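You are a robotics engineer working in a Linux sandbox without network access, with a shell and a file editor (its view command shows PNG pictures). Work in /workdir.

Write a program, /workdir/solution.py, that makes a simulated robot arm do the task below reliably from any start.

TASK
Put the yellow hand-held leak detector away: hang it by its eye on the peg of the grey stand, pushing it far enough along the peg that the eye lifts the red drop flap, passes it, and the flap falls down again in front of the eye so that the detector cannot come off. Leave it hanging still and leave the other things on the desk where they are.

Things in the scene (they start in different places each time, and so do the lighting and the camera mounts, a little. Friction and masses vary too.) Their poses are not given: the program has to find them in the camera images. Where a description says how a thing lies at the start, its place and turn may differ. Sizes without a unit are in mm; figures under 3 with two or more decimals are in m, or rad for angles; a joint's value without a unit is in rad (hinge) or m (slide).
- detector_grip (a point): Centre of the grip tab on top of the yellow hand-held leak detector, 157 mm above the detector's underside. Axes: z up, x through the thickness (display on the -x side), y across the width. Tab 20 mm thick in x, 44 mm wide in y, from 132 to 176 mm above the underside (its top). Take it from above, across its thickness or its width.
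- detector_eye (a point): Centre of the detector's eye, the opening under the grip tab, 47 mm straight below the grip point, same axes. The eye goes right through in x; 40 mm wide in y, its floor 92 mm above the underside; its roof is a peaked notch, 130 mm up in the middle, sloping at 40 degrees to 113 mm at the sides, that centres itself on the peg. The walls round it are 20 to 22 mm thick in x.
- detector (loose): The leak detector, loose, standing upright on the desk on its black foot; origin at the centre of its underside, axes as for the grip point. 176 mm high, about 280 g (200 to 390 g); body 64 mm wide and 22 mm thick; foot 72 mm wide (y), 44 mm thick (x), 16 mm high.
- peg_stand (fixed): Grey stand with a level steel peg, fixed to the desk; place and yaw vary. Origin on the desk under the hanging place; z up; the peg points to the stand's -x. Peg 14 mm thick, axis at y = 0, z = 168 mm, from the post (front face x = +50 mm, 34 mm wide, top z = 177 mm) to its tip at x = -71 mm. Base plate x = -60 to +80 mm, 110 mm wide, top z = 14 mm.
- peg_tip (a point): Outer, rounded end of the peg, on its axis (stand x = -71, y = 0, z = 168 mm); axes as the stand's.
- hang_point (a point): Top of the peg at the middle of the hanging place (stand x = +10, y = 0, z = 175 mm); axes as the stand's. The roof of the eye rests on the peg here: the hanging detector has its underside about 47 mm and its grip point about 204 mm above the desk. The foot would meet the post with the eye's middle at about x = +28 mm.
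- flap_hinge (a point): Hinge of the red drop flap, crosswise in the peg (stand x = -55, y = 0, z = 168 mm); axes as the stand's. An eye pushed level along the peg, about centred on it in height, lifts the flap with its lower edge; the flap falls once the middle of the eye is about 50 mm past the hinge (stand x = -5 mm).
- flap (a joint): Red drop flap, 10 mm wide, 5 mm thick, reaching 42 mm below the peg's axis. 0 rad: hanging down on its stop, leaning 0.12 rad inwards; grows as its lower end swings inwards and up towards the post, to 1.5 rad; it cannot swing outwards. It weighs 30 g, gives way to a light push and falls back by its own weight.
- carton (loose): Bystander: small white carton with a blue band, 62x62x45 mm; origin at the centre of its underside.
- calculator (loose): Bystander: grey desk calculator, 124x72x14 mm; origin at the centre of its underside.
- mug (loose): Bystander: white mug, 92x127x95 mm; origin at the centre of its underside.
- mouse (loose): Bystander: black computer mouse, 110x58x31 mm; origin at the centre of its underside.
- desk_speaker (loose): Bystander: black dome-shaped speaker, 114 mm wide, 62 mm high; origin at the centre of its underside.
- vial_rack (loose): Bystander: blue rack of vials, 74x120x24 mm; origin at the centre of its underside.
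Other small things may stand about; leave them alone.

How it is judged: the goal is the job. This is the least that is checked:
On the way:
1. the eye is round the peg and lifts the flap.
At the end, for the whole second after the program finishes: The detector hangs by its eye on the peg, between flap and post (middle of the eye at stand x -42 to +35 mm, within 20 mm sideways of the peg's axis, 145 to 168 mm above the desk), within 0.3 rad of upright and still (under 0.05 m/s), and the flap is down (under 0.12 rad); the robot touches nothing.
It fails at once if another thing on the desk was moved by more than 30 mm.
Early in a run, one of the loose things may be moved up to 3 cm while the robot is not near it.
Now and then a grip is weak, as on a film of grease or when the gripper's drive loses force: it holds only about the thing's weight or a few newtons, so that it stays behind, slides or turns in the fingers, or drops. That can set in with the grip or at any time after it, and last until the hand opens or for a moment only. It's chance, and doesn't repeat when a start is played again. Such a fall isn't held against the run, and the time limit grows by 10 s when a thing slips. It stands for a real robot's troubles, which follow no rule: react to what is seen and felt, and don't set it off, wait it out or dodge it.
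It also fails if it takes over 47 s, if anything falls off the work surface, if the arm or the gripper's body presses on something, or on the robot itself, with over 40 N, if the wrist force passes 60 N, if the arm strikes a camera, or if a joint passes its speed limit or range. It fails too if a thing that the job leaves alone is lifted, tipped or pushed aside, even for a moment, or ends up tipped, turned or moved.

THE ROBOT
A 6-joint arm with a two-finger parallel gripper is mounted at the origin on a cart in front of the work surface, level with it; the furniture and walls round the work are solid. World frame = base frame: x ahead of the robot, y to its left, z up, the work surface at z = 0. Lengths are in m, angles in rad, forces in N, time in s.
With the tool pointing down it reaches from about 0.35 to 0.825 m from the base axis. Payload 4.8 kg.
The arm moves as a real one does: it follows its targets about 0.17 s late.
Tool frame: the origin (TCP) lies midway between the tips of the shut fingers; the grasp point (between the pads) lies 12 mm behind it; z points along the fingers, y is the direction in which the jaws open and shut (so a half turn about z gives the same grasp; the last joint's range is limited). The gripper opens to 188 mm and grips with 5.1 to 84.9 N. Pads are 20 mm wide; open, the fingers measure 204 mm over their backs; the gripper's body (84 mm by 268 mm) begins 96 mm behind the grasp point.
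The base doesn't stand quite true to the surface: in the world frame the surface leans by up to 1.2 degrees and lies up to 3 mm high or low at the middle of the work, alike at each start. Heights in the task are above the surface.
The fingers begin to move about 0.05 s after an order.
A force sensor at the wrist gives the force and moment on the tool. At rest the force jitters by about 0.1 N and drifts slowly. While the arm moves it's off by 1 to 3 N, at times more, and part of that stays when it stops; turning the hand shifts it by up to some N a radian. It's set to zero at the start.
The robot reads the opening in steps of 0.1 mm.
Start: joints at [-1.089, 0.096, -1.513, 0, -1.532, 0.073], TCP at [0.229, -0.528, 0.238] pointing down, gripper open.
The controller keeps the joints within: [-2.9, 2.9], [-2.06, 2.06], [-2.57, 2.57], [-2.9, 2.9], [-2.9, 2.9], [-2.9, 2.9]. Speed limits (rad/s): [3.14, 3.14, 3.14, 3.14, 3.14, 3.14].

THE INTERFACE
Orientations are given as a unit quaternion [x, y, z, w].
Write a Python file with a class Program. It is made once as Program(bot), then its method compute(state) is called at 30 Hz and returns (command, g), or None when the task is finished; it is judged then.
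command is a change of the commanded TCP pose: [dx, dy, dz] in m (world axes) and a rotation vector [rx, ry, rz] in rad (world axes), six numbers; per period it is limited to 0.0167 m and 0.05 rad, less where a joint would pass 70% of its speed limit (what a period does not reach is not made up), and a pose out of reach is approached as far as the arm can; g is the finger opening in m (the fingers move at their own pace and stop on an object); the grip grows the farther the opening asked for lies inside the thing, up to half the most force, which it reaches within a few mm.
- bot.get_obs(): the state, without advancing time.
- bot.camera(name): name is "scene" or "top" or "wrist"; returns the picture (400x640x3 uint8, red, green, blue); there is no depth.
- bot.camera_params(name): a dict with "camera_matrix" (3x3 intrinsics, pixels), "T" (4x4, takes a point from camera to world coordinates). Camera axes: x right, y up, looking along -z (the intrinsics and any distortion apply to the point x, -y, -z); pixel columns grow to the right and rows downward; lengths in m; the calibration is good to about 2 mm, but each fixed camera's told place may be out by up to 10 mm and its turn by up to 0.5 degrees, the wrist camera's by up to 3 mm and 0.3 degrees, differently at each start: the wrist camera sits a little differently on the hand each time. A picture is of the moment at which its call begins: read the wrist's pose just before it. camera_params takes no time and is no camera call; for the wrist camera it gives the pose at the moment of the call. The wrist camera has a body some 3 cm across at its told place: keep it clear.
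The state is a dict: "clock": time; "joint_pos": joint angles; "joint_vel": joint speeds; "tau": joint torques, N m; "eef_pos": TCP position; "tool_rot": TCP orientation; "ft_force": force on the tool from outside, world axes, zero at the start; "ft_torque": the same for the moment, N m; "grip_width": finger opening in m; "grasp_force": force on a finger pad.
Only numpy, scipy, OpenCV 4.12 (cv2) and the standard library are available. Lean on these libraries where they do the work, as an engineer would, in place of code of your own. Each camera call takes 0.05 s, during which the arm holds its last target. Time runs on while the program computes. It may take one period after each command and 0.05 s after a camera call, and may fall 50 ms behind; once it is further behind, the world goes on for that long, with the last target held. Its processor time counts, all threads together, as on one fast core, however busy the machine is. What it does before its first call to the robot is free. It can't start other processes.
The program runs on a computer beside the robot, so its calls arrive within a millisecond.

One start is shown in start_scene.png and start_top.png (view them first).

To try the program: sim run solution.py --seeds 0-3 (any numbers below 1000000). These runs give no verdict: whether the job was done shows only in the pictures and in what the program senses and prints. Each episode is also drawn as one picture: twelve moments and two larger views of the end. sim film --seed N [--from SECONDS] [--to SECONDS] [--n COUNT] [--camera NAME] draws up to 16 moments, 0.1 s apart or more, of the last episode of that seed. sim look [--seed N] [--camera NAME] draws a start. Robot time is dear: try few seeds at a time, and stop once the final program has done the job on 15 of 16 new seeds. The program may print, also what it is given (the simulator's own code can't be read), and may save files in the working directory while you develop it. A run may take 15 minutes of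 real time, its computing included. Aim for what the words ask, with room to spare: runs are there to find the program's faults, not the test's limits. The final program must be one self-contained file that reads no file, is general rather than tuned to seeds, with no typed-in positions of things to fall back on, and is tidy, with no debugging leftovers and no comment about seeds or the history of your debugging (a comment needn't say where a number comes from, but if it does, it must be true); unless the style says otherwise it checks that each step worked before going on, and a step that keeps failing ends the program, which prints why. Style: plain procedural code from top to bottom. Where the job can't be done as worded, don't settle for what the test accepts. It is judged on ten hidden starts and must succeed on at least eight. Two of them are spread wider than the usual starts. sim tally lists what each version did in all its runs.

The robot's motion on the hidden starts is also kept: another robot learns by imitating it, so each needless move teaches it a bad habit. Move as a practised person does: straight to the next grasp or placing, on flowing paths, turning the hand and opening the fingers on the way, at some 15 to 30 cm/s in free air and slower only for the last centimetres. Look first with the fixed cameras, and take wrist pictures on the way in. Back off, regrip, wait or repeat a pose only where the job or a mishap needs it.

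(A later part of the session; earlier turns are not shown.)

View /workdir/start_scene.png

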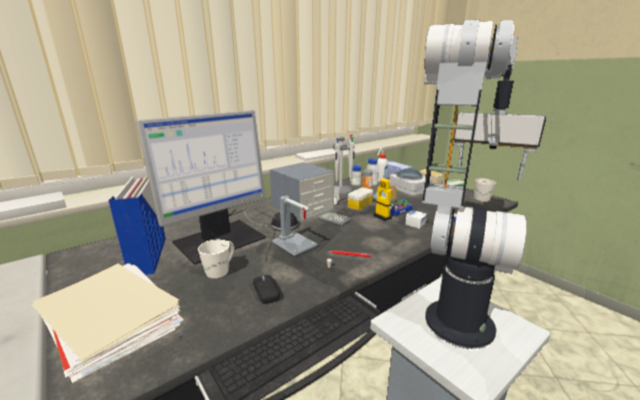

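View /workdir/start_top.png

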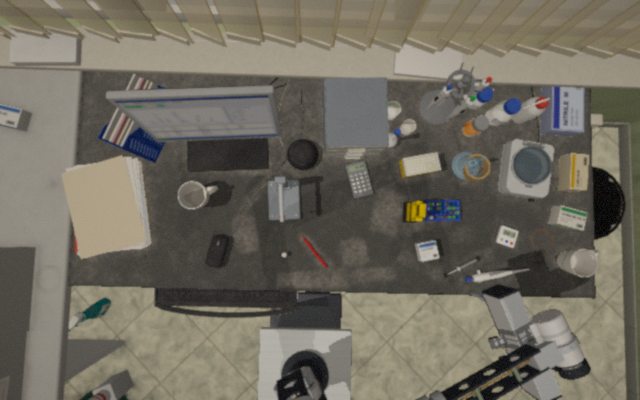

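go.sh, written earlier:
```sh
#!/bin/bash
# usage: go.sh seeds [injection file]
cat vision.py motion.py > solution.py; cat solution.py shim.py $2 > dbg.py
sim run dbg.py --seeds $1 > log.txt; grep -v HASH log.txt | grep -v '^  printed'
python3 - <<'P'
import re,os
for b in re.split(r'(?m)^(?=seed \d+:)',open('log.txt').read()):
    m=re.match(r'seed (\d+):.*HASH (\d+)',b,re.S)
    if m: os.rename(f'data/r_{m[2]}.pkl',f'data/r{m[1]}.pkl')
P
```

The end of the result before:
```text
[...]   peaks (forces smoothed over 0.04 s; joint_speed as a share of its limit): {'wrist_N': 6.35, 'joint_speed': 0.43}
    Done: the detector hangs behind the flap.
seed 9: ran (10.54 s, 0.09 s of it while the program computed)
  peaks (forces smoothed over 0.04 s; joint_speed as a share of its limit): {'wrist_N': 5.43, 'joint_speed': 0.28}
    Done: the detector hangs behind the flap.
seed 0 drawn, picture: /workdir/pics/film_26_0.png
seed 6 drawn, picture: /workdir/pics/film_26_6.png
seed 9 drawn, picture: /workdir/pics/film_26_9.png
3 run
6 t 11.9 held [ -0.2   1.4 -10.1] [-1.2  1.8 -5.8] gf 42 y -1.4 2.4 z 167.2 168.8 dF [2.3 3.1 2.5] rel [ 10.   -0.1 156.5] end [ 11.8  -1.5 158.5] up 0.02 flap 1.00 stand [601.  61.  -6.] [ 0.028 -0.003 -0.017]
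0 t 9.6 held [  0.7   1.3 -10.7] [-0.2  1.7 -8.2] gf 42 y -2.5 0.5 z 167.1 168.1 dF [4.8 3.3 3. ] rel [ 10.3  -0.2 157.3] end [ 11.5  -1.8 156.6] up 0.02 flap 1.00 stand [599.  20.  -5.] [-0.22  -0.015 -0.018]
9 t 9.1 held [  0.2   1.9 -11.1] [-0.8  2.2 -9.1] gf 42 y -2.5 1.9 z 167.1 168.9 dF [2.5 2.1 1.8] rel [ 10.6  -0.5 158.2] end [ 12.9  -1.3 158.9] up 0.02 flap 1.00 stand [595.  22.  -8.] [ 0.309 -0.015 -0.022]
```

```bash
cd /workdir; python3 show.py 6 2.2 6 3 | cut -c1-190
```

View /workdir/pics/W.png

```text
2.23 grasp/close_on/glide [ 451. -295.  183.] err [-0.3  1.1 27.1] F [-0.   0.6 -1.5] 106.0 0 eye  held 
2.38 grasp/close_on/glide [ 451. -294.  165.] err [-0.1  1.6 19.2] F [-1.1  0.7 -3.2] 106.0 0 eye  held 
2.52 grasp/close_on/glide [ 451. -295.  151.] err [0.1 1.5 9.4] F [ 1.1 -0.  -1.7] 106.0 0 eye  held 
2.62 grasp/close_on/glide [ 451. -295.  146.] err [0.2 1.4 4.1] F [ 0.1  0.4 -1.3] 106.0 0 eye  held 
2.83 grasp/close_on/hold [ 451. -295.  143.] err [0.1 0.9 1. ] F [-0.2 -0.  -1.1] 105.0 0 eye  held 
2.92 grasp/close_on/hold [ 451. -296.  142.] err [-0.2  0.6  0.8] F [-0.1  0.1 -1.5] 87.4 0 eye  held 
3.02 grasp/close_on/hold [ 451. -296.  142.] err [-0.4  0.4  0.6] F [-0.2  0.5 -1.4] 64.0 0 eye  held 
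3.12 grasp/close_on/hold [ 449. -295.  142.] err [-2.1  1.2  0.5] F [-0.1  0.7 -1. ] 39.9 0 eye  held 
3.23 grasp/close_on/hold [ 448. -294.  142.] err [-3.2  1.7  0.5] F [ 0.5  0.6 -0.9] 31.2 0 eye  held 
3.33 grasp/close_on/hold [ 448. -294.  142.] err [-3.2  1.7  0.5] F [-0.   0.3 -1. ] 30.2 0 eye  held 
3.42 grasp/close_on/hold [ 448. -294.  142.] err [-3.2  1.9  0.5] F [ 0.   0.4 -1.1] 30.1 0 eye  held 
3.52 put_aside/open_fingers/hold [ 448. -294.  142.] err [-3.2  1.9  0.5] F [-0.1  0.3 -1.3] 30.0 0 eye  held 
3.62 put_aside/open_fingers/hold [ 448. -294.  142.] err [-3.3  1.9  0.4] F [-0.5  0.1 -1.4] 35.3 0 eye  held 
3.73 look_again/hold [ 448. -294.  142.] err [-3.3  1.9  0.4] F [-0.4  0.  -1.4] 56.3 0 eye  held 
3.88 look_again/hold [ 448. -294.  142.] err [-3.2  1.9  0.4] F [-0.4  0.3 -1.6] 85.8 0 eye  held 
4.03 grasp/close_on/glide [ 448. -294.  142.] err [-3.2  1.9 -2.9] F [-0.4  0.2 -1.6] 88.8 0 eye  held 
4.12 grasp/close_on/glide [ 448. -294.  142.] err [ -3.1   1.8 -13.2] F [-0.3  0.  -1.8] 99.7 0 eye  held 
4.28 grasp/close_on/glide [ 450. -295.  145.] err [ -1.5   0.9 -29.6] F [ 0.3  0.7 -2.2] 105.8 0 eye  held 
4.42 grasp/close_on/glide [ 451. -296.  164.] err [ -0.6   0.3 -30.4] F [-0.3  0.8 -0. ] 106.0 0 eye  held 
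4.58 grasp/close_on/glide [ 451. -296.  186.] err [ -6.6   1.1 -21.7] F [-0.4 -0.5  0.4] 106.0 0 eye  held 
4.67 grasp/close_on/glide [ 452. -296.  197.] err [-17.1   2.2 -10.7] F [-0.5  0.5 -2.3] 106.0 0 eye  held 
4.83 grasp/close_on/glide [ 461. -300.  210.] err [-14.6  -0.5  11.1] F [ 0.1  0.6 -0.5] 106.0 0 eye  held 
4.97 grasp/close_on/glide [ 470. -300.  203.] err [-5.1 -1.1 19. ] F [ 0.5 -0.1 -2. ] 106.0 0 eye  held 
5.12 grasp/close_on/glide [ 476. -301.  193.] err [ 0.7 -1.6 25.4] F [ 1.6 -0.6 -2.4] 106.0 0 eye  held 
5.22 grasp/close_on/glide [ 476. -300.  183.] err [ 1.  -0.9 26.8] F [-0.8 -0.2 -0.4] 106.0 0 eye  held 
5.38 grasp/close_on/glide [ 475. -299.  165.] err [ 0.   0.1 18.9] F [ 0.4  0.5 -1.7] 106.0 0 eye  held 
5.53 grasp/close_on/glide [ 474. -299.  152.] err [-0.4  0.4  8.1] F [-0.1  0.5 -1.4] 106.0 0 eye  held 
5.67 grasp/close_on/glide [ 474. -299.  146.] err [-0.3  0.4  2.4] F [ 0.3  0.4 -1.3] 106.0 0 eye  held 
5.83 grasp/close_on/hold [ 474. -299.  145.] err [-0.3  0.3  1. ] F [-0.3  0.2 -1.4] 105.0 0 eye  held 
5.92 grasp/close_on/hold [ 474. -299.  144.] err [-0.3  0.3  0.8] F [-0.1  0.3 -1.3] 87.4 0 eye  held 
support [(2.3, 'D', 0.99), (2.4, 'D', 0.95), (2.6, 'D', 0.97), (2.7, 'D', 0.94), (3.7, 'D', 0.97), (3.7, 'D', 0.3), (3.7, 'D', 0.2), (3.9, 'D', 0.95), (4.1, 'D', 0.8), (4.3, 'D', 0.81), (4.5
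```

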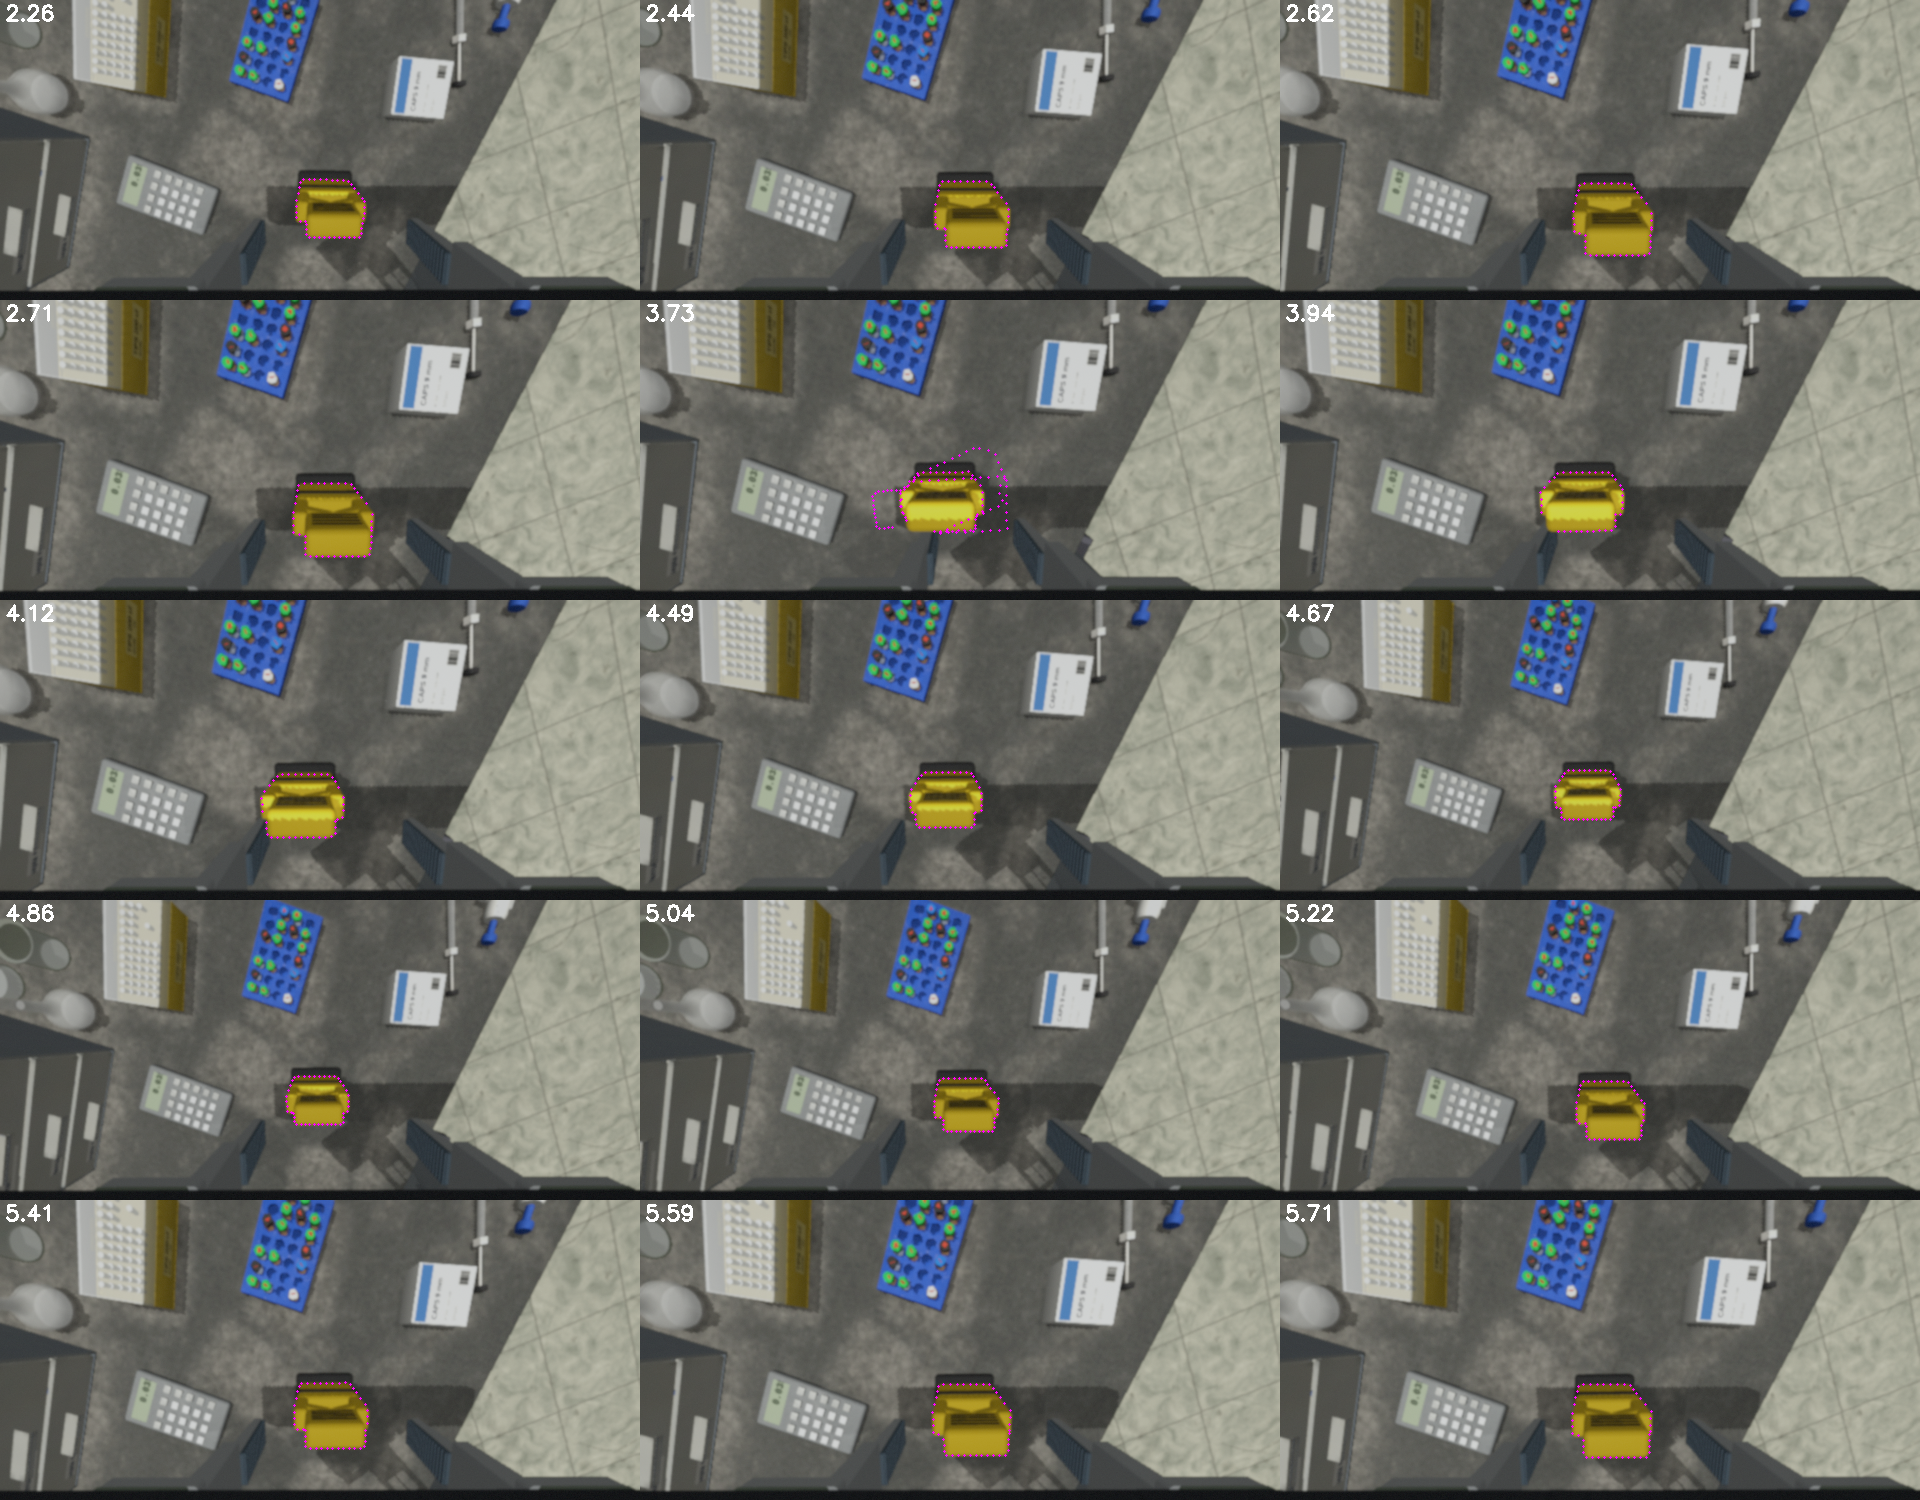

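```bash
cd /workdir; python3 - <<'E'
from dev import *; import solution as V
for s in (6,5,9,4):
    P,F,L=pickle.load(open(f'data/r{s}.pkl','rb'))
    H=[(i,T,p) for i,k,T,p,su in F if k=='D' and su and np.linalg.norm(p[:3,3])<.03]
    p0=H[0][2]
    for i,T,p in H[::5]:
        v=V.View(*P[i][1])._replace(T=T)
        e,su=V.fit_detector(v,V.Estimate(p0,V.GRIPPED),V.GRIPPED)
        c=V.spread(.02,.02,.1,.1); e2,_=V.fit_detector(v,V.Estimate(p0,c),V.GRIPPED)
        print(s,'%.1f'%P[i][2]['clock'],(p[:3,3]*1000).round(1),(e.pose[:3,3]*1000).round(1),(e2.pose[:3,3]*1000).round(1),round(su,2))
E
cat > inj_drop.py <<'E'

_s={}
def inject(j,st,r,names):
    # full drop at a point of the carry picked per start
    if r is None: return r
    if 'thread' in names and 'n' not in _s and j.held is not None:
        e=eye_on_stand(j); k=int(_pics[0][1][0].astype(np.int64).sum())
        if 'k' not in _s: _s['k']=MODES[k]; _s['t0']=st['clock']
        mode,cond,dur=_s['k']
        if cond(e,st['clock']-_s['t0']): _s['n']=st['clock']; print('inject',mode,round(st['clock'],2),e.round(3))
    if 'n' in _s and 'over' not in _s:
        mode,cond,dur=_s['k']
        if st['clock']-_s['n']>dur or r[1]>0.05: _s['over']=1
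        else: return r[0],mode
    return r
MODES={87056062:(0.0450,lambda e,t:t>0,5), 84588430:(0.0450,lambda e,t:e[1]>-.2,.3), 86266740:(0.0450,lambda e,t:e[0]>-.045 and abs(e[1])<.02,.3), 85626651:(0.0450,lambda e,t:e[0]>-.09 and abs(e[1])<.02,.3),
 85632387:(0.0438,lambda e,t:t>.8,5)}
E
./go.sh 0-4 inj_drop.py
```

```text
6 6.1 [ -0.2   1.4 -10.1] [-0.3  1.6 -9.9] [-1.2  1.7 -7.9] 0.95
6 7.0 [-0.6  1.8 -8.3] [-0.3  1.7 -9. ] [-1.2  1.8 -6.9] 0.97
6 8.0 [-0.8  1.7 -7. ] [-0.3  1.6 -8.2] [-1.2  1.7 -6. ] 0.95
6 8.9 [-1.   1.7 -6.2] [-0.3  1.7 -7.9] [-1.   1.7 -6.1] 0.89
6 9.8 [-1.2  1.8 -5.8] [-0.3  1.7 -7.9] [-1.8  1.8 -4.5] 0.89
6 10.7 [-1.5  1.8 -5.2] [-0.3  1.7 -7.9] [-1.9  1.8 -4.2] 0.89
5 2.8 [-0.2  1.3 -9.3] [-0.3  1.4 -9. ] [-1.2  1.5 -7.1] 0.97
5 3.7 [-0.9  1.6 -7.6] [-0.3  1.4 -8.9] [-0.8  1.6 -7.8] 0.95
5 4.6 [-1.   1.5 -7.7] [-0.3  1.4 -9.1] [-1.   1.5 -7.6] 0.95
5 5.5 [-1.4  1.5 -6.9] [-0.4  1.4 -9.3] [-1.4  1.5 -7. ] 0.95
5 6.4 [-1.8  1.5 -5.8] [-0.4  1.4 -9.1] [-1.5  1.5 -6.4] 0.88
9 3.7 [  0.2   1.9 -11.1] [  0.1   2.1 -10.9] [-0.5  2.2 -9.6] 0.95
9 4.6 [ -0.1   2.1 -10.5] [  0.1   2.  -10.9] [-0.6  2.  -9.4] 0.95
9 5.5 [-0.5  2.1 -9.9] [  0.    2.1 -11.1] [-1.3  2.2 -8.2] 0.95
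9 6.4 [-0.7  2.1 -9.7] [  0.1   2.1 -11.3] [-0.8  2.2 -9.4] 0.83
9 7.3 [-0.8  2.2 -9. ] [  0.    2.1 -10.9] [-1.2  2.2 -8.1] 0.88
4 4.0 [  1.9   0.4 -10.9] [  1.8   0.7 -10.8] [  1.6   0.9 -10.2] 0.95
4 4.9 [  1.6   0.9 -10.4] [  1.8   0.7 -10.9] [  1.7   0.9 -10.7] 0.97
4 5.8 [  1.6   0.9 -10.9] [  1.8   0.7 -11.4] [  1.6   0.9 -10.9] 0.95
4 6.7 [  1.8   0.9 -11.1] [  1.8   0.7 -11.2] [  1.8   0.9 -11.1] 0.88
seed 0: stopped at 4.39 s: the program stopped with an error, or used up its computing time (4.39 s, 0.07 s of it while the program computed)
  peaks (forces smoothed over 0.04 s; joint_speed as a share of its limit): {'wrist_N': 5.89, 'joint_speed': 0.22}
    Traceback (most recent call last):
      File "/workdir/dbg.py", line 891, in compute
        r=inject(j,st,r,names)
      File "/workdir/dbg.py", line 905, in inject
        if 'k' not in _s: _s['k']=MODES[k]; _s['t0']=st['clock']
                                  ~~~~~^^^
    KeyError: 87053559
seed 1: stopped at 3.77 s: the program stopped with an error, or used up its computing time (3.77 s, 0.08 s of it while the program computed)
  peaks (forces smoothed over 0.04 s; joint_speed as a share of its limit): {'wrist_N': 4.15, 'joint_speed': 0.26}
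    Traceback (most recent call last):
      File "/workdir/dbg.py", line 891, in compute
        r=inject(j,st,r,names)
      File "/workdir/dbg.py", line 905, in inject
        if 'k' not in _s: _s['k']=MODES[k]; _s['t0']=st['clock']
                                  ~~~~~^^^
    KeyError: 84576640
seed 2: stopped at 3.98 s: the program stopped with an error, or used up its computing time (3.98 s, 0.08 s of it while the program computed)
  peaks (forces smoothed over 0.04 s; joint_speed as a share of its limit): {'wrist_N': 4.44, 'joint_speed': 0.21}
    Traceback (most recent call last):
      File "/workdir/dbg.py", line 891, in compute
        r=inject(j,st,r,names)
      File "/workdir/dbg.py", line 905, in inject
        if 'k' not in _s: _s['k']=MODES[k]; _s['t0']=st['clock']
                                  ~~~~~^^^
    KeyError: 86263047
seed 3: stopped at 3.77 s: the program stopped with an error, or used up its computing time (3.77 s, 0.08 s of it while the program computed)
  peaks (forces smoothed over 0.04 s; joint_speed as a share of its limit): {'wrist_N': 4.64, 'joint_speed': 0.35}
    Traceback (most recent call last):
      File "/workdir/dbg.py", line 891, in compute
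        r=inject(j,st,r,names)
      File "/workdir/dbg.py", line 905, in inject
        if 'k' not in _s: _s['k']=MODES[k]; _s['t0']=st['clock']
                                  ~~~~~^^^
    KeyError: 85624642
seed 4: stopped at 4.06 s: the program stopped with an error, or used up its computing time (4.06 s, 0.07 s of it while the program computed)
  peaks (forces smoothed over 0.04 s; joint_speed as a share of its limit): {'wrist_N': 3.86, 'joint_speed': 0.19}
    Traceback (most recent call last):
      File "/workdir/dbg.py", line 891, in compute
        r=inject(j,st,r,names)
      File "/workdir/dbg.py", line 905, in inject
        if 'k' not in _s: _s['k']=MODES[k]; _s['t0']=st['clock']
                                  ~~~~~^^^
    KeyError: 85633130
seed 0 drawn, picture: /workdir/pics/film_31_0.png
seed 1 drawn, picture: /workdir/pics/film_31_1.png
seed 2 drawn, picture: /workdir/pics/film_31_2.png
seed 3 drawn, picture: /workdir/pics/film_31_3.png
seed 4 drawn, picture: /workdir/pics/film_31_4.png
5 run
```

```bash
cd /workdir; python3 - <<'E'
s=open('motion.py').read()
s=s.replace('''    if job.state["grip_width"] < job.gripped_width - 0.006 or (picture_due(job) and not track_held(job)):
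''','''    guess = job.held.copy()
    guess[0, 3] = job.gripped[0, 3]   # one picture tells depth poorly, and sliding is along the fingers
    if job.state["grip_width"] < job.gripped_width - 0.006 or (picture_due(job) and not track_held(job, [guess])):
''')
s=s.replace("def track_held(job, guesses=None, play=GRIPPED)","def track_held(job, guesses, play=GRIPPED)").replace("guesses or [job.held]","guesses")
s=s.replace('''    job.held = np.linalg.inv(tool_pose(job.state)) @ job.detector.pose
    if not track_held(job, play=GRIPPED + spread(0.001, 1e-4, 0.02, 0.02)):
        job.held = None
        return "the detector is not seen in the hand"
''','''    guess = np.linalg.inv(tool_pose(job.state)) @ job.detector.pose
    if guess[0, 0] < 0:
        guess = guess @ make_pose([0, 0, 0], turn("z", np.pi))
    if not track_held(job, [guess], GRIPPED + spread(0.001, 1e-4, 0.02, 0.02)):
        return "the detector is not seen in the hand"
    job.gripped = job.held
''')
s=s.replace('''    if job.held[0, 0] < 0:
        job.held = job.held @ make_pose([0, 0, 0], turn("z", np.pi))
''','')
s=s.replace("gripped, start = job.held, eye_on_stand(job)","start = eye_on_stand(job)").replace("apply(gripped, EYE)","apply(job.gripped, EYE)")
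s=s.replace('''    if trouble:
        return trouble
    yield from set_down(job)''','''    job.gripped = job.held
    if trouble:
        return trouble
    yield from set_down(job)''')
s=s.replace("held=None, gripped_width","held=None, gripped=None, gripped_width")
s=s.replace("THREAD_Z = PEG_HEIGHT - 0.001   # the eye's middle, level with the peg","THREAD_Z = PEG_HEIGHT + 0.002   # the eye's middle, level with the peg (the fits put it 2 to 3 mm high)")
s=s.replace("HANG_Z - 0.002","HANG_Z").replace("THREAD_Z + 0.003 - start","THREAD_Z - start")
open('motion.py','w').write(s)
E
sed -i 's/MODES\[k\]/MODES[min(MODES,key=lambda m:abs(m-k))]/; s/85626651/85624642/; s/85632387/85633130/' inj_drop.py; ./go.sh 0-4 inj_drop.py; python3 summ.py 0 1 2 3 4
```

```text
seed 0: ran (13.4 s, 0.13 s of it while the program computed)
  peaks (forces smoothed over 0.04 s; joint_speed as a share of its limit): {'wrist_N': 6.66, 'joint_speed': 0.43}
    inject 0.045 4.42 [-0.05  -0.224  0.106]
    At 4.9 s: the detector slid in the fingers.
    Done: the detector hangs behind the flap.
seed 1: stopped at 42.16 s: the program stopped with an error, or used up its computing time (42.16 s, 0.07 s of it while the program computed)
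  peaks (forces smoothed over 0.04 s; joint_speed as a share of its limit): {'wrist_N': 22.01, 'joint_speed': 0.51}
    Traceback (most recent call last):
      File "/workdir/dbg.py", line 898, in compute
        _pk.dump((_pics,_fits,_log),open('data/r_%d.pkl'%h,'wb'))
        ~~~~~~~~^^^^^^^^^^^^^^^^^^^^^^^^^^^^^^^^^^^^^^^^^^^^^^^^^
    OSError: [Errno 27] File too large
    inject 0.045 4.99 [-0.186 -0.195  0.17 ]
    At 5.2 s: the detector slid in the fingers.
    At 14.2 s: the detector slipped out of the fingers.
    At 23.7 s: the hand or the detector bumped into something.
    Done: the detector hangs behind the flap.
seed 2: ran (12.27 s, 0.08 s of it while the program computed)
  peaks (forces smoothed over 0.04 s; joint_speed as a share of its limit): {'wrist_N': 6.03, 'joint_speed': 0.21}
    inject 0.045 6.5 [-0.042 -0.002  0.171]
    At 6.7 s: the detector slid in the fingers.
    Done: the detector hangs behind the flap.
seed 3: stopped at 24.00 s: the program stopped with an error, or used up its computing time (24.0 s, 0.08 s of it while the program computed)
  peaks (forces smoothed over 0.04 s; joint_speed as a share of its limit): {'wrist_N': 7.03, 'joint_speed': 0.35}
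    Traceback (most recent call last):
      File "/workdir/dbg.py", line 898, in compute
        _pk.dump((_pics,_fits,_log),open('data/r_%d.pkl'%h,'wb'))
        ~~~~~~~~^^^^^^^^^^^^^^^^^^^^^^^^^^^^^^^^^^^^^^^^^^^^^^^^^
    OSError: [Errno 27] File too large
    inject 0.045 6.95 [-0.09   0.001  0.17 ]
    At 7.2 s: the detector slipped out of the fingers.
    At 19.7 s: the detector sits askew in the fingers.
    At 21.0 s: the detector sits askew in the fingers.
    At 22.2 s: the detector sits askew in the fingers.
    At 23.5 s: the detector sits askew in the fingers.
    Stopped after 5 tries: the detector sits askew in the fingers.
seed 4: ran (10.64 s, 0.07 s of it while the program computed)
  peaks (forces smoothed over 0.04 s; joint_speed as a share of its limit): {'wrist_N': 7.02, 'joint_speed': 0.4}
    inject 0.0438 4.83 [-0.026 -0.178  0.167]
    Done: the detector hangs behind the flap.
seed 0 drawn, picture: /workdir/pics/film_36_0.png
seed 1 drawn, picture: /workdir/pics/film_36_1.png
seed 2 drawn, picture: /workdir/pics/film_36_2.png
seed 3 drawn, picture: /workdir/pics/film_36_3.png
seed 4 drawn, picture: /workdir/pics/film_36_4.png
5 run
0 t 11.9 held [  0.8   1.3 -10.9] [  0.8   1.7 -10.2] gf 0 y -2.5 0.5 z 170.2 171.1 dF [2.9 3.8 2.7] rel [ 10.3   0.2 161.3] end [ 11.3  -1.8 158. ] up 0.02 flap 1.00 stand [599.  20.  -6.] [-0.219 -0.017 -0.018]
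Traceback (most recent call last):
  File "/workdir/summ.py", line 3, in <module>
    P,F,L=pickle.load(open(f'data/r{s}.pkl','rb'))
          ~~~~~~~~~~~^^^^^^^^^^^^^^^^^^^^^^^^^^^^^
_pickle.UnpicklingError: pickle data was truncated
```

View /workdir/pics/film_36_1.png

View /workdir/pics/film_36_3.png

```bash
cd /workdir; ls -la data/r1.pkl; sim film --seed 1 --from 4.9 --to 24 --n 16 --camera wrist; sim film --seed 3 --from 6.9 --to 20 --n 16 --camera wrist; python3 show.py 2 6.3 11 4 | cut -c1-190;  python3 show.py 4 4.5 6 4 | cut -c1-190
```

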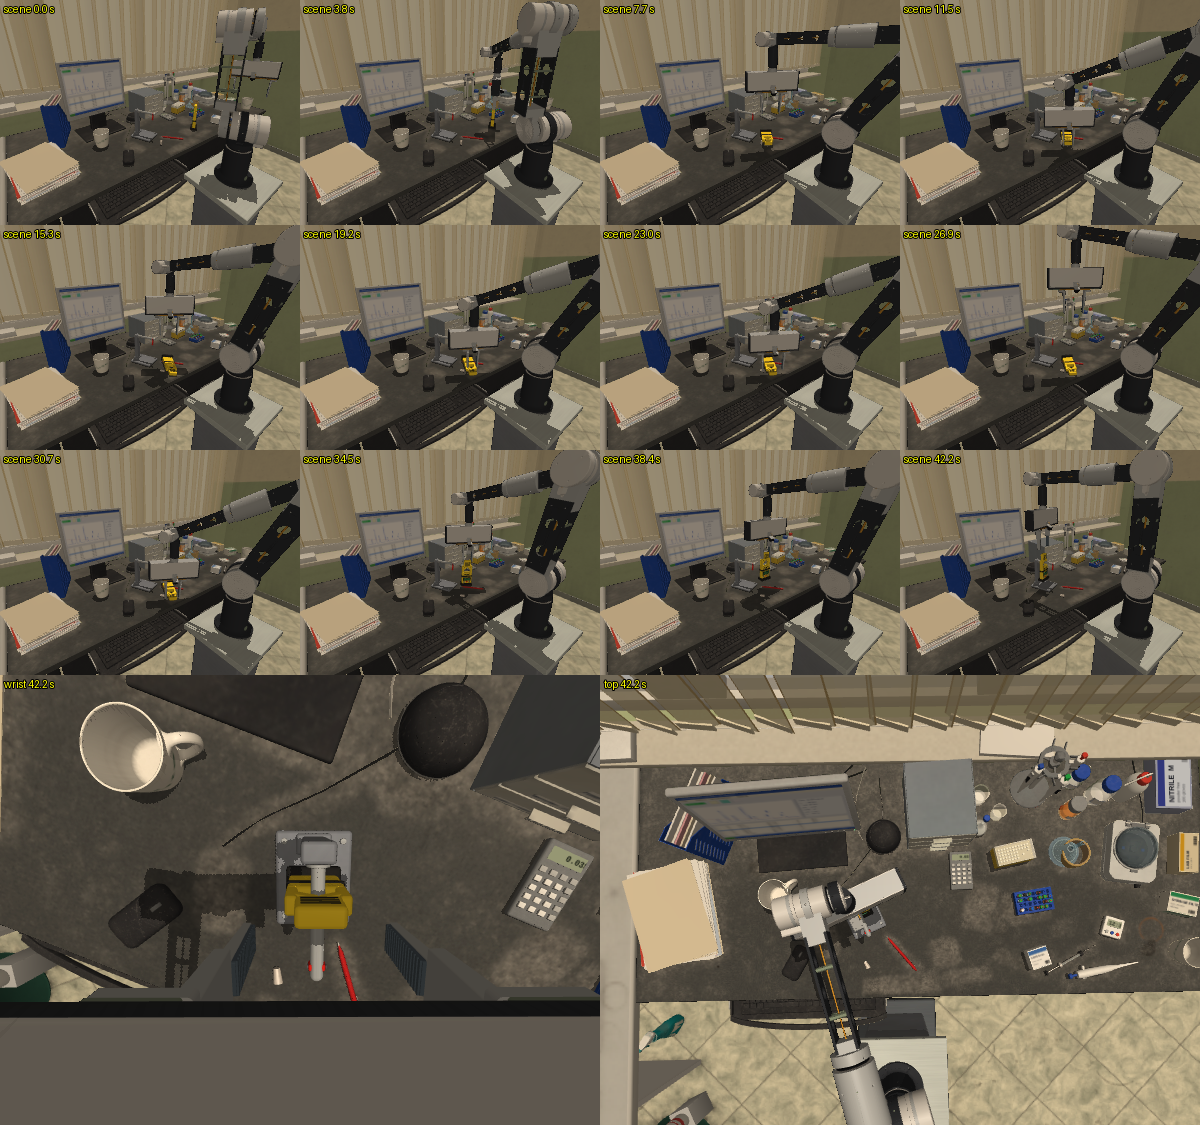

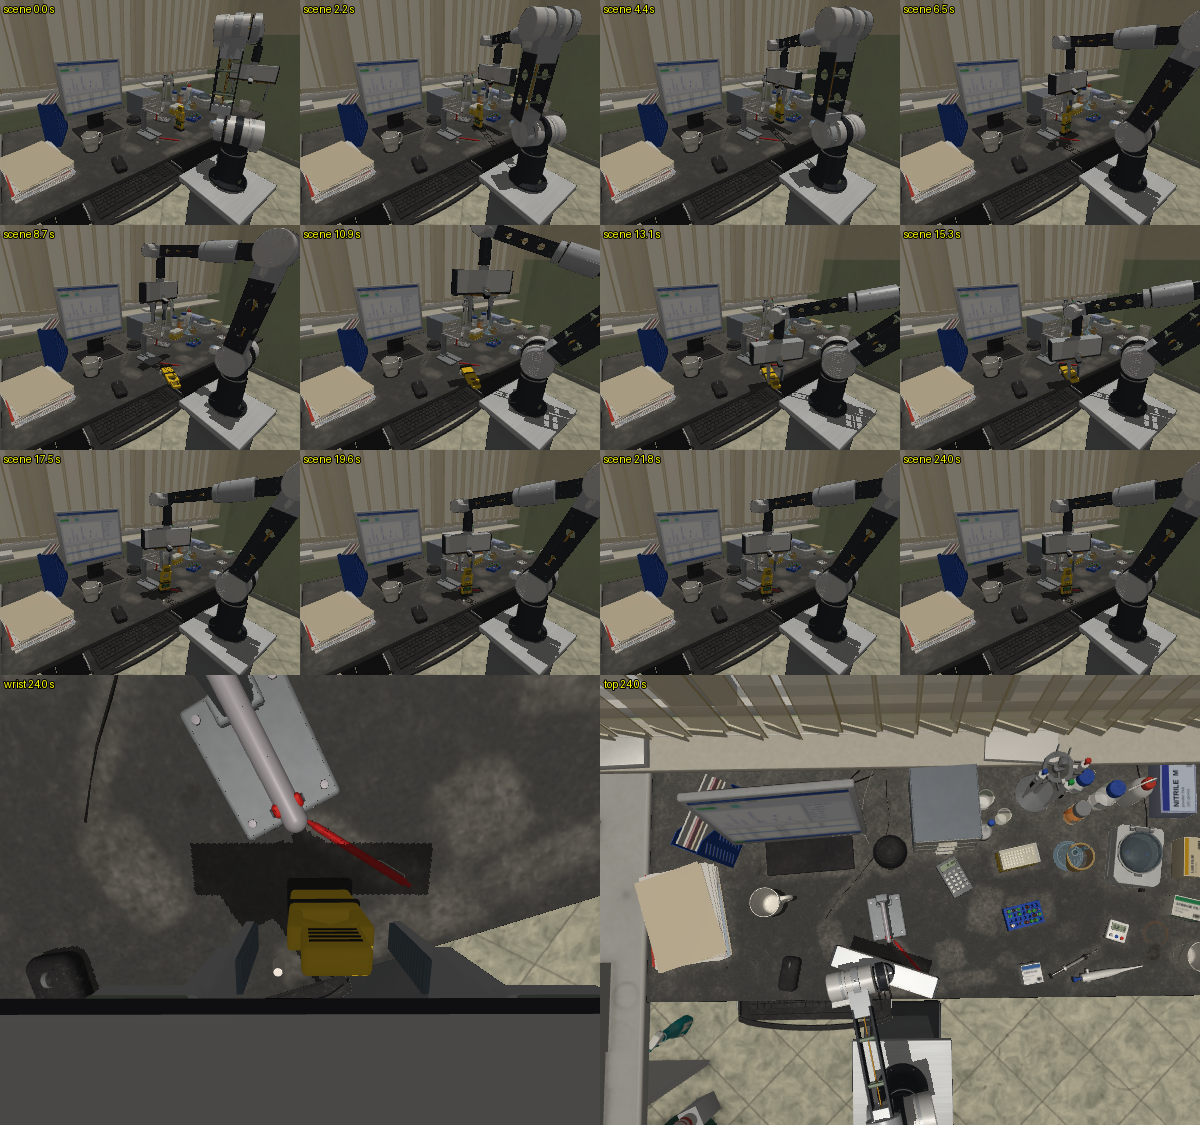

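```text
-rw-r--r-- 1 agent agent 67108864 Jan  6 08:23 data/r1.pkl
picture: /workdir/pics/part_2_1.png
picture: /workdir/pics/part_3_3.png
6.32 thread/glide   [528.  43. 203.] err [-26.9   3.8   1. ] F [-0.3  0.4 -3.5] 43.8 42 eye [-65.2  -0.9 171.1] held [-0.5  1.4 -8.7][ 0.01 -0.02 -0.01]
6.50 thread/glide   [551.  39. 202.] err [-23.1   2.5   1.2] F [-0.2 -0.7 -3.4] 43.8 42 eye [-41.9  -1.5 170.9] held [-0.5  1.4 -8.5][ 0.01 -0.02 -0.01]
6.68 put_aside/rest_on_peg/lower/glide [570.  35. 203.] err [-15.7   1.2   1.5] F [ 0.2 -3.7 -4. ] 44.8 0 eye [-21.2  -2.  157.8] held [-0.2  1.5  5. ][-0.01 -0.03 -0.  ]
6.87 put_aside/open_fingers/hold [583.  33. 202.] err [ 1.3 -0.3 -0.1] F [ 0.8 -1.6  0.2] 45.0 1 eye  held 
7.05 look_again/hold [585.  34. 202.] err [ 3.5  0.2 -0.3] F [-0.5  0.8 -1.7] 75.1 0 eye  held 
7.18 grasp/close_on/glide [584.  33. 203.] err [2.7 0.1 0.9] F [-0.1  0.1 -1.1] 88.0 0 eye  held 
7.37 grasp/close_on/glide [582.  34. 202.] err [2.5 1.7 9.8] F [ 0.   0.7 -0.6] 99.6 0 eye  held 
7.55 grasp/close_on/glide [580.  33. 195.] err [ 1.5  2.5 11.1] F [ 0.5  0.1 -0.5] 105.9 0 eye  held 
7.73 grasp/close_on/hold [578.  31. 186.] err [-0.4  0.8  2.3] F [-0.1  0.1 -2.2] 106.0 0 eye  held 
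7.97 grasp/close_on/hold [578.  31. 185.] err [-0.4  0.4  0.7] F [ 0.1  0.1 -1.4] 94.5 0 eye  held 
8.10 grasp/close_on/hold [578.  31. 185.] err [-0.4  0.4  0.6] F [ 0.2  0.1 -1.2] 64.0 0 eye  held 
8.28 thread/glide   [578.  32. 185.] err [-0.4  1.3 -2.7] F [-0.6  2.4 -0.2] 43.8 42 eye [-12.9  -2.7 154. ] held [-0.5  1.4 -9.8][-0.   -0.02 -0.  ]
8.47 thread/glide   [576.  32. 185.] err [ -6.4   1.2 -13.6] F [ 0.8  0.1 -4.5] 43.8 42 eye [-14.3  -3.  154.1] held [-0.6  1.4 -9.7][-0.   -0.02 -0.  ]
8.65 thread/glide   [580.  31. 199.] err [-15.7   0.2  -2. ] F [ 0.2 -0.4 -1.7] 43.8 42 eye [-11.   -3.6 167.5] held [-0.6  1.4 -9.8][-0.   -0.02 -0.  ]
8.83 thread/glide   [593.  32. 202.] err [-7.6  0.7  0.8] F [-0.2 -0.5 -3.7] 43.8 42 eye [  2.5  -0.6 170.6] held [-0.6  1.5 -9.6][-0.   -0.02 -0.  ]
9.02 rest_on_peg/lower/glide [600.  31. 201.] err [-1.2  0.6  3.1] F [ 0.2  0.1 -3.9] 43.8 42 eye [  8.7   0.3 170.2] held [-0.6  1.4 -9.6][-0.   -0.02 -0.  ]
9.20 rest_on_peg/lower/glide [600.  31. 200.] err [-0.7  0.6  7.5] F [-0.1  0.1 -4.5] 43.8 42 eye [  9.1   0.3 168.7] held [-0.6  1.4 -9.6][-0.   -0.02 -0.  ]
9.38 rest_on_peg/lower/glide [602.  31. 196.] err [1.  0.9 7.5] F [-0.1  0.3 -3.7] 43.8 42 eye [ 10.8   0.9 164.8] held [-0.6  1.4 -9.6][-0.   -0.02 -0.  ]
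9.57 rest_on_peg/lower/glide [601.  31. 190.] err [-0.   0.6  2.3] F [ 0.2  0.1 -4.2] 43.8 42 eye [  9.9   0.6 159.3] held [-0.6  1.4 -9.6][-0.   -0.02 -0.  ]
9.75 open_fingers/hold [600.  31. 189.] err [0. 0. 0.] F [ 0.2  0.  -3.6] 43.8 42 eye  held 
9.88 open_fingers/hold [601.  31. 189.] err [ 0.2 -0.2  0.2] F [ 0.5 -0.1 -1.1] 55.2 0 eye  held 
10.07 withdraw/glide [600.  31. 189.] err [ 0.  -0.1 -9.5] F [-0.1 -0.  -1.6] 86.8 0 eye  held 
10.25 withdraw/glide [598.  31. 194.] err [ -2.1  -0.4 -27.8] F [-0.1 -0.7 -0.9] 88.7 0 eye  held 
10.43 withdraw/glide [600.  31. 217.] err [ -0.4  -0.3 -29.3] F [ 0.  -0.1  0.2] 88.8 0 eye  held 
10.62 withdraw/glide [601.  31. 242.] err [  0.1  -0.2 -16. ] F [ 0.9  0.5 -0.6] 88.8 0 eye  held 
10.80 withdraw/glide [600.  31. 256.] err [-0.1 -0.2 -2.4] F [-0.1  0.1 -0.5] 88.8 0 eye  held 
support [(6.3, 'D', 0.86), (6.3, 'S', 0.96), (6.5, 'D', 0.83), (6.5, 'S', 0.93), (6.7, 'D', 0.81), (6.7, 'S', 0.86), (7.0, 'D', 0.89), (7.0, 'D', 0.6), (7.0, 'D', 0.25), (7.2, 'D', 0.71), (7
4.53 thread/glide   [ 580. -179.  160.] err [  4.9 -12.7 -29.1] F [ 2.8 -0.3 -5.9] 43.8 42 eye [ -15.3 -200.7  127.1] held [  0.9   0.8 -10.8][ 0.   -0.01  0.  ]
4.71 thread/glide   [ 577. -168.  184.] err [ 12.6 -27.1 -15.4] F [ 3.1 -0.5 -5. ] 43.8 42 eye [ -20.1 -191.3  152.4] held [  0.9   0.8 -10.9][ 0.   -0.01  0.  ]
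4.89 thread/glide   [ 570. -144.  202.] err [ 21.8 -38.    3.2] F [ 3.2  1.4 -3.4] 43.8 42 eye [ -30.2 -169.1  171.2] held [  0.9   0.9 -11.1][ 0.   -0.01  0.  ]
5.08 thread/glide   [ 553. -110.  203.] err [ 22.3 -44.3   6.3] F [ 0.6  2.5 -4.6] 44.0 7 eye [ -54.  -138.6  174.4] held [  0.9   0.9 -11.1][ 0.   -0.01  0.  ]
5.26 thread/glide   [534. -72. 202.] err [ 21.  -46.1   6.8] F [ 1.9 -1.5 -4.5] 44.0 7 eye [ -80.  -104.5  175. ] held [  1.    0.8 -10.9][ 0.   -0.01  0.  ]
5.44 thread/glide   [518. -29. 201.] err [ 19.4 -37.1   7. ] F [-0.7  5.1 -5.2] 44.0 7 eye [-104.2  -64.9  175.6] held [  1.    0.8 -11.3][ 0.   -0.01  0.  ]
5.62 thread/glide   [501.   4. 199.] err [  8.5 -26.6   6.4] F [ 0.2  0.8 -5.2] 44.0 7 eye [-127.4  -34.9  175.5] held [  0.9   0.9 -11.4][ 0.   -0.01  0.  ]
5.81 thread/glide   [492.  30. 198.] err [ -6.  -10.    5.6] F [ 0.7 -0.4 -4.2] 44.0 7 eye [-141.2  -11.4  175.3] held [  0.9   0.8 -11.4][ 0.   -0.01  0.  ]
5.99 thread/glide   [494.  42. 196.] err [-20.1   4.    4. ] F [-0.1  0.7 -5.5] 44.0 7 eye [-142.4    0.2  174.4] held [  0.9   0.8 -11.5][ 0.   -0.01  0.  ]
support [(4.6, 'D', 0.97), (4.6, 'S', 0.75), (4.7, 'D', 0.97), (4.7, 'S', 0.72), (4.9, 'D', 0.98), (4.9, 'S', 0.72), (5.1, 'D', 0.97), (5.1, 'S', 0.61), (5.3, 'D', 0.97), (5.3, 'S', 0.86), (
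```

View /workdir/pics/part_2_1.png

```bash
cd /workdir; python3 - <<'E'
import pickle,io
# salvage is not possible from a truncated pickle; store pictures compressed from now on
s=open('shim.py').read()
s=s.replace("_pk.dump((_pics,_fits,_log)","_pk.dump(([(n,(cv2.imencode('.jpg',v[0],[1,96])[1],)+v[1:],s) for n,v,s in _pics],_fits,_log)")
open('shim.py','w').write(s)
open('dev.py','a').write('''
def loadr(s):
    P,F,L=pickle.load(open(f'data/r{s}.pkl','rb'))
    return [(n,((cv2.imdecode(v[0],1) if v[0].ndim<3 else v[0]),)+v[1:],st) for n,v,st in P],F,L
''')
for f in('show.py','summ.py'):
    t=open(f).read().replace("pickle.load(open(f'data/r{s}.pkl','rb'))","loadr(s)");open(f,'w').write(t)
E
sim film --seed 1 --from 10.5 --to 14.3 --n 16 --camera wrist
```

View /workdir/pics/part_4_1.png

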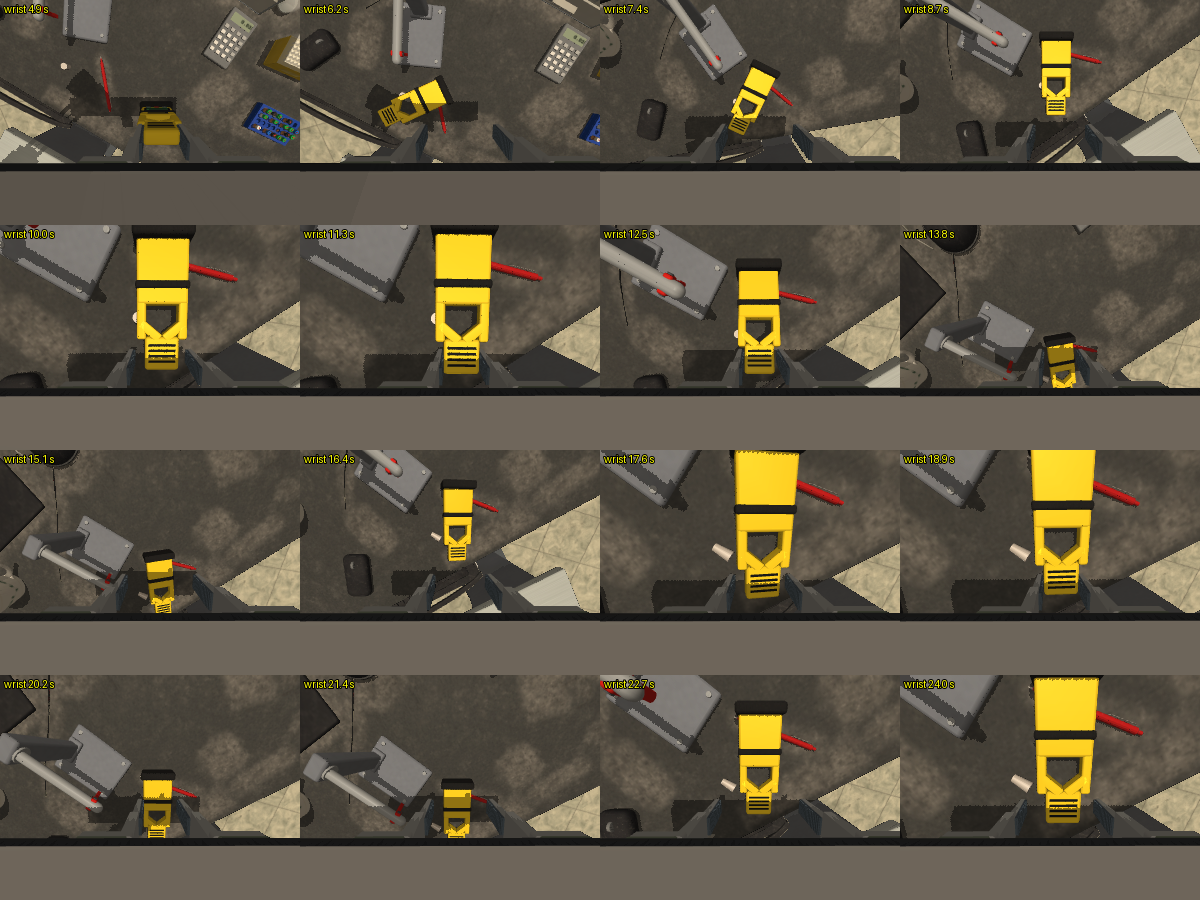

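```text
picture: /workdir/pics/part_4_1.png
```

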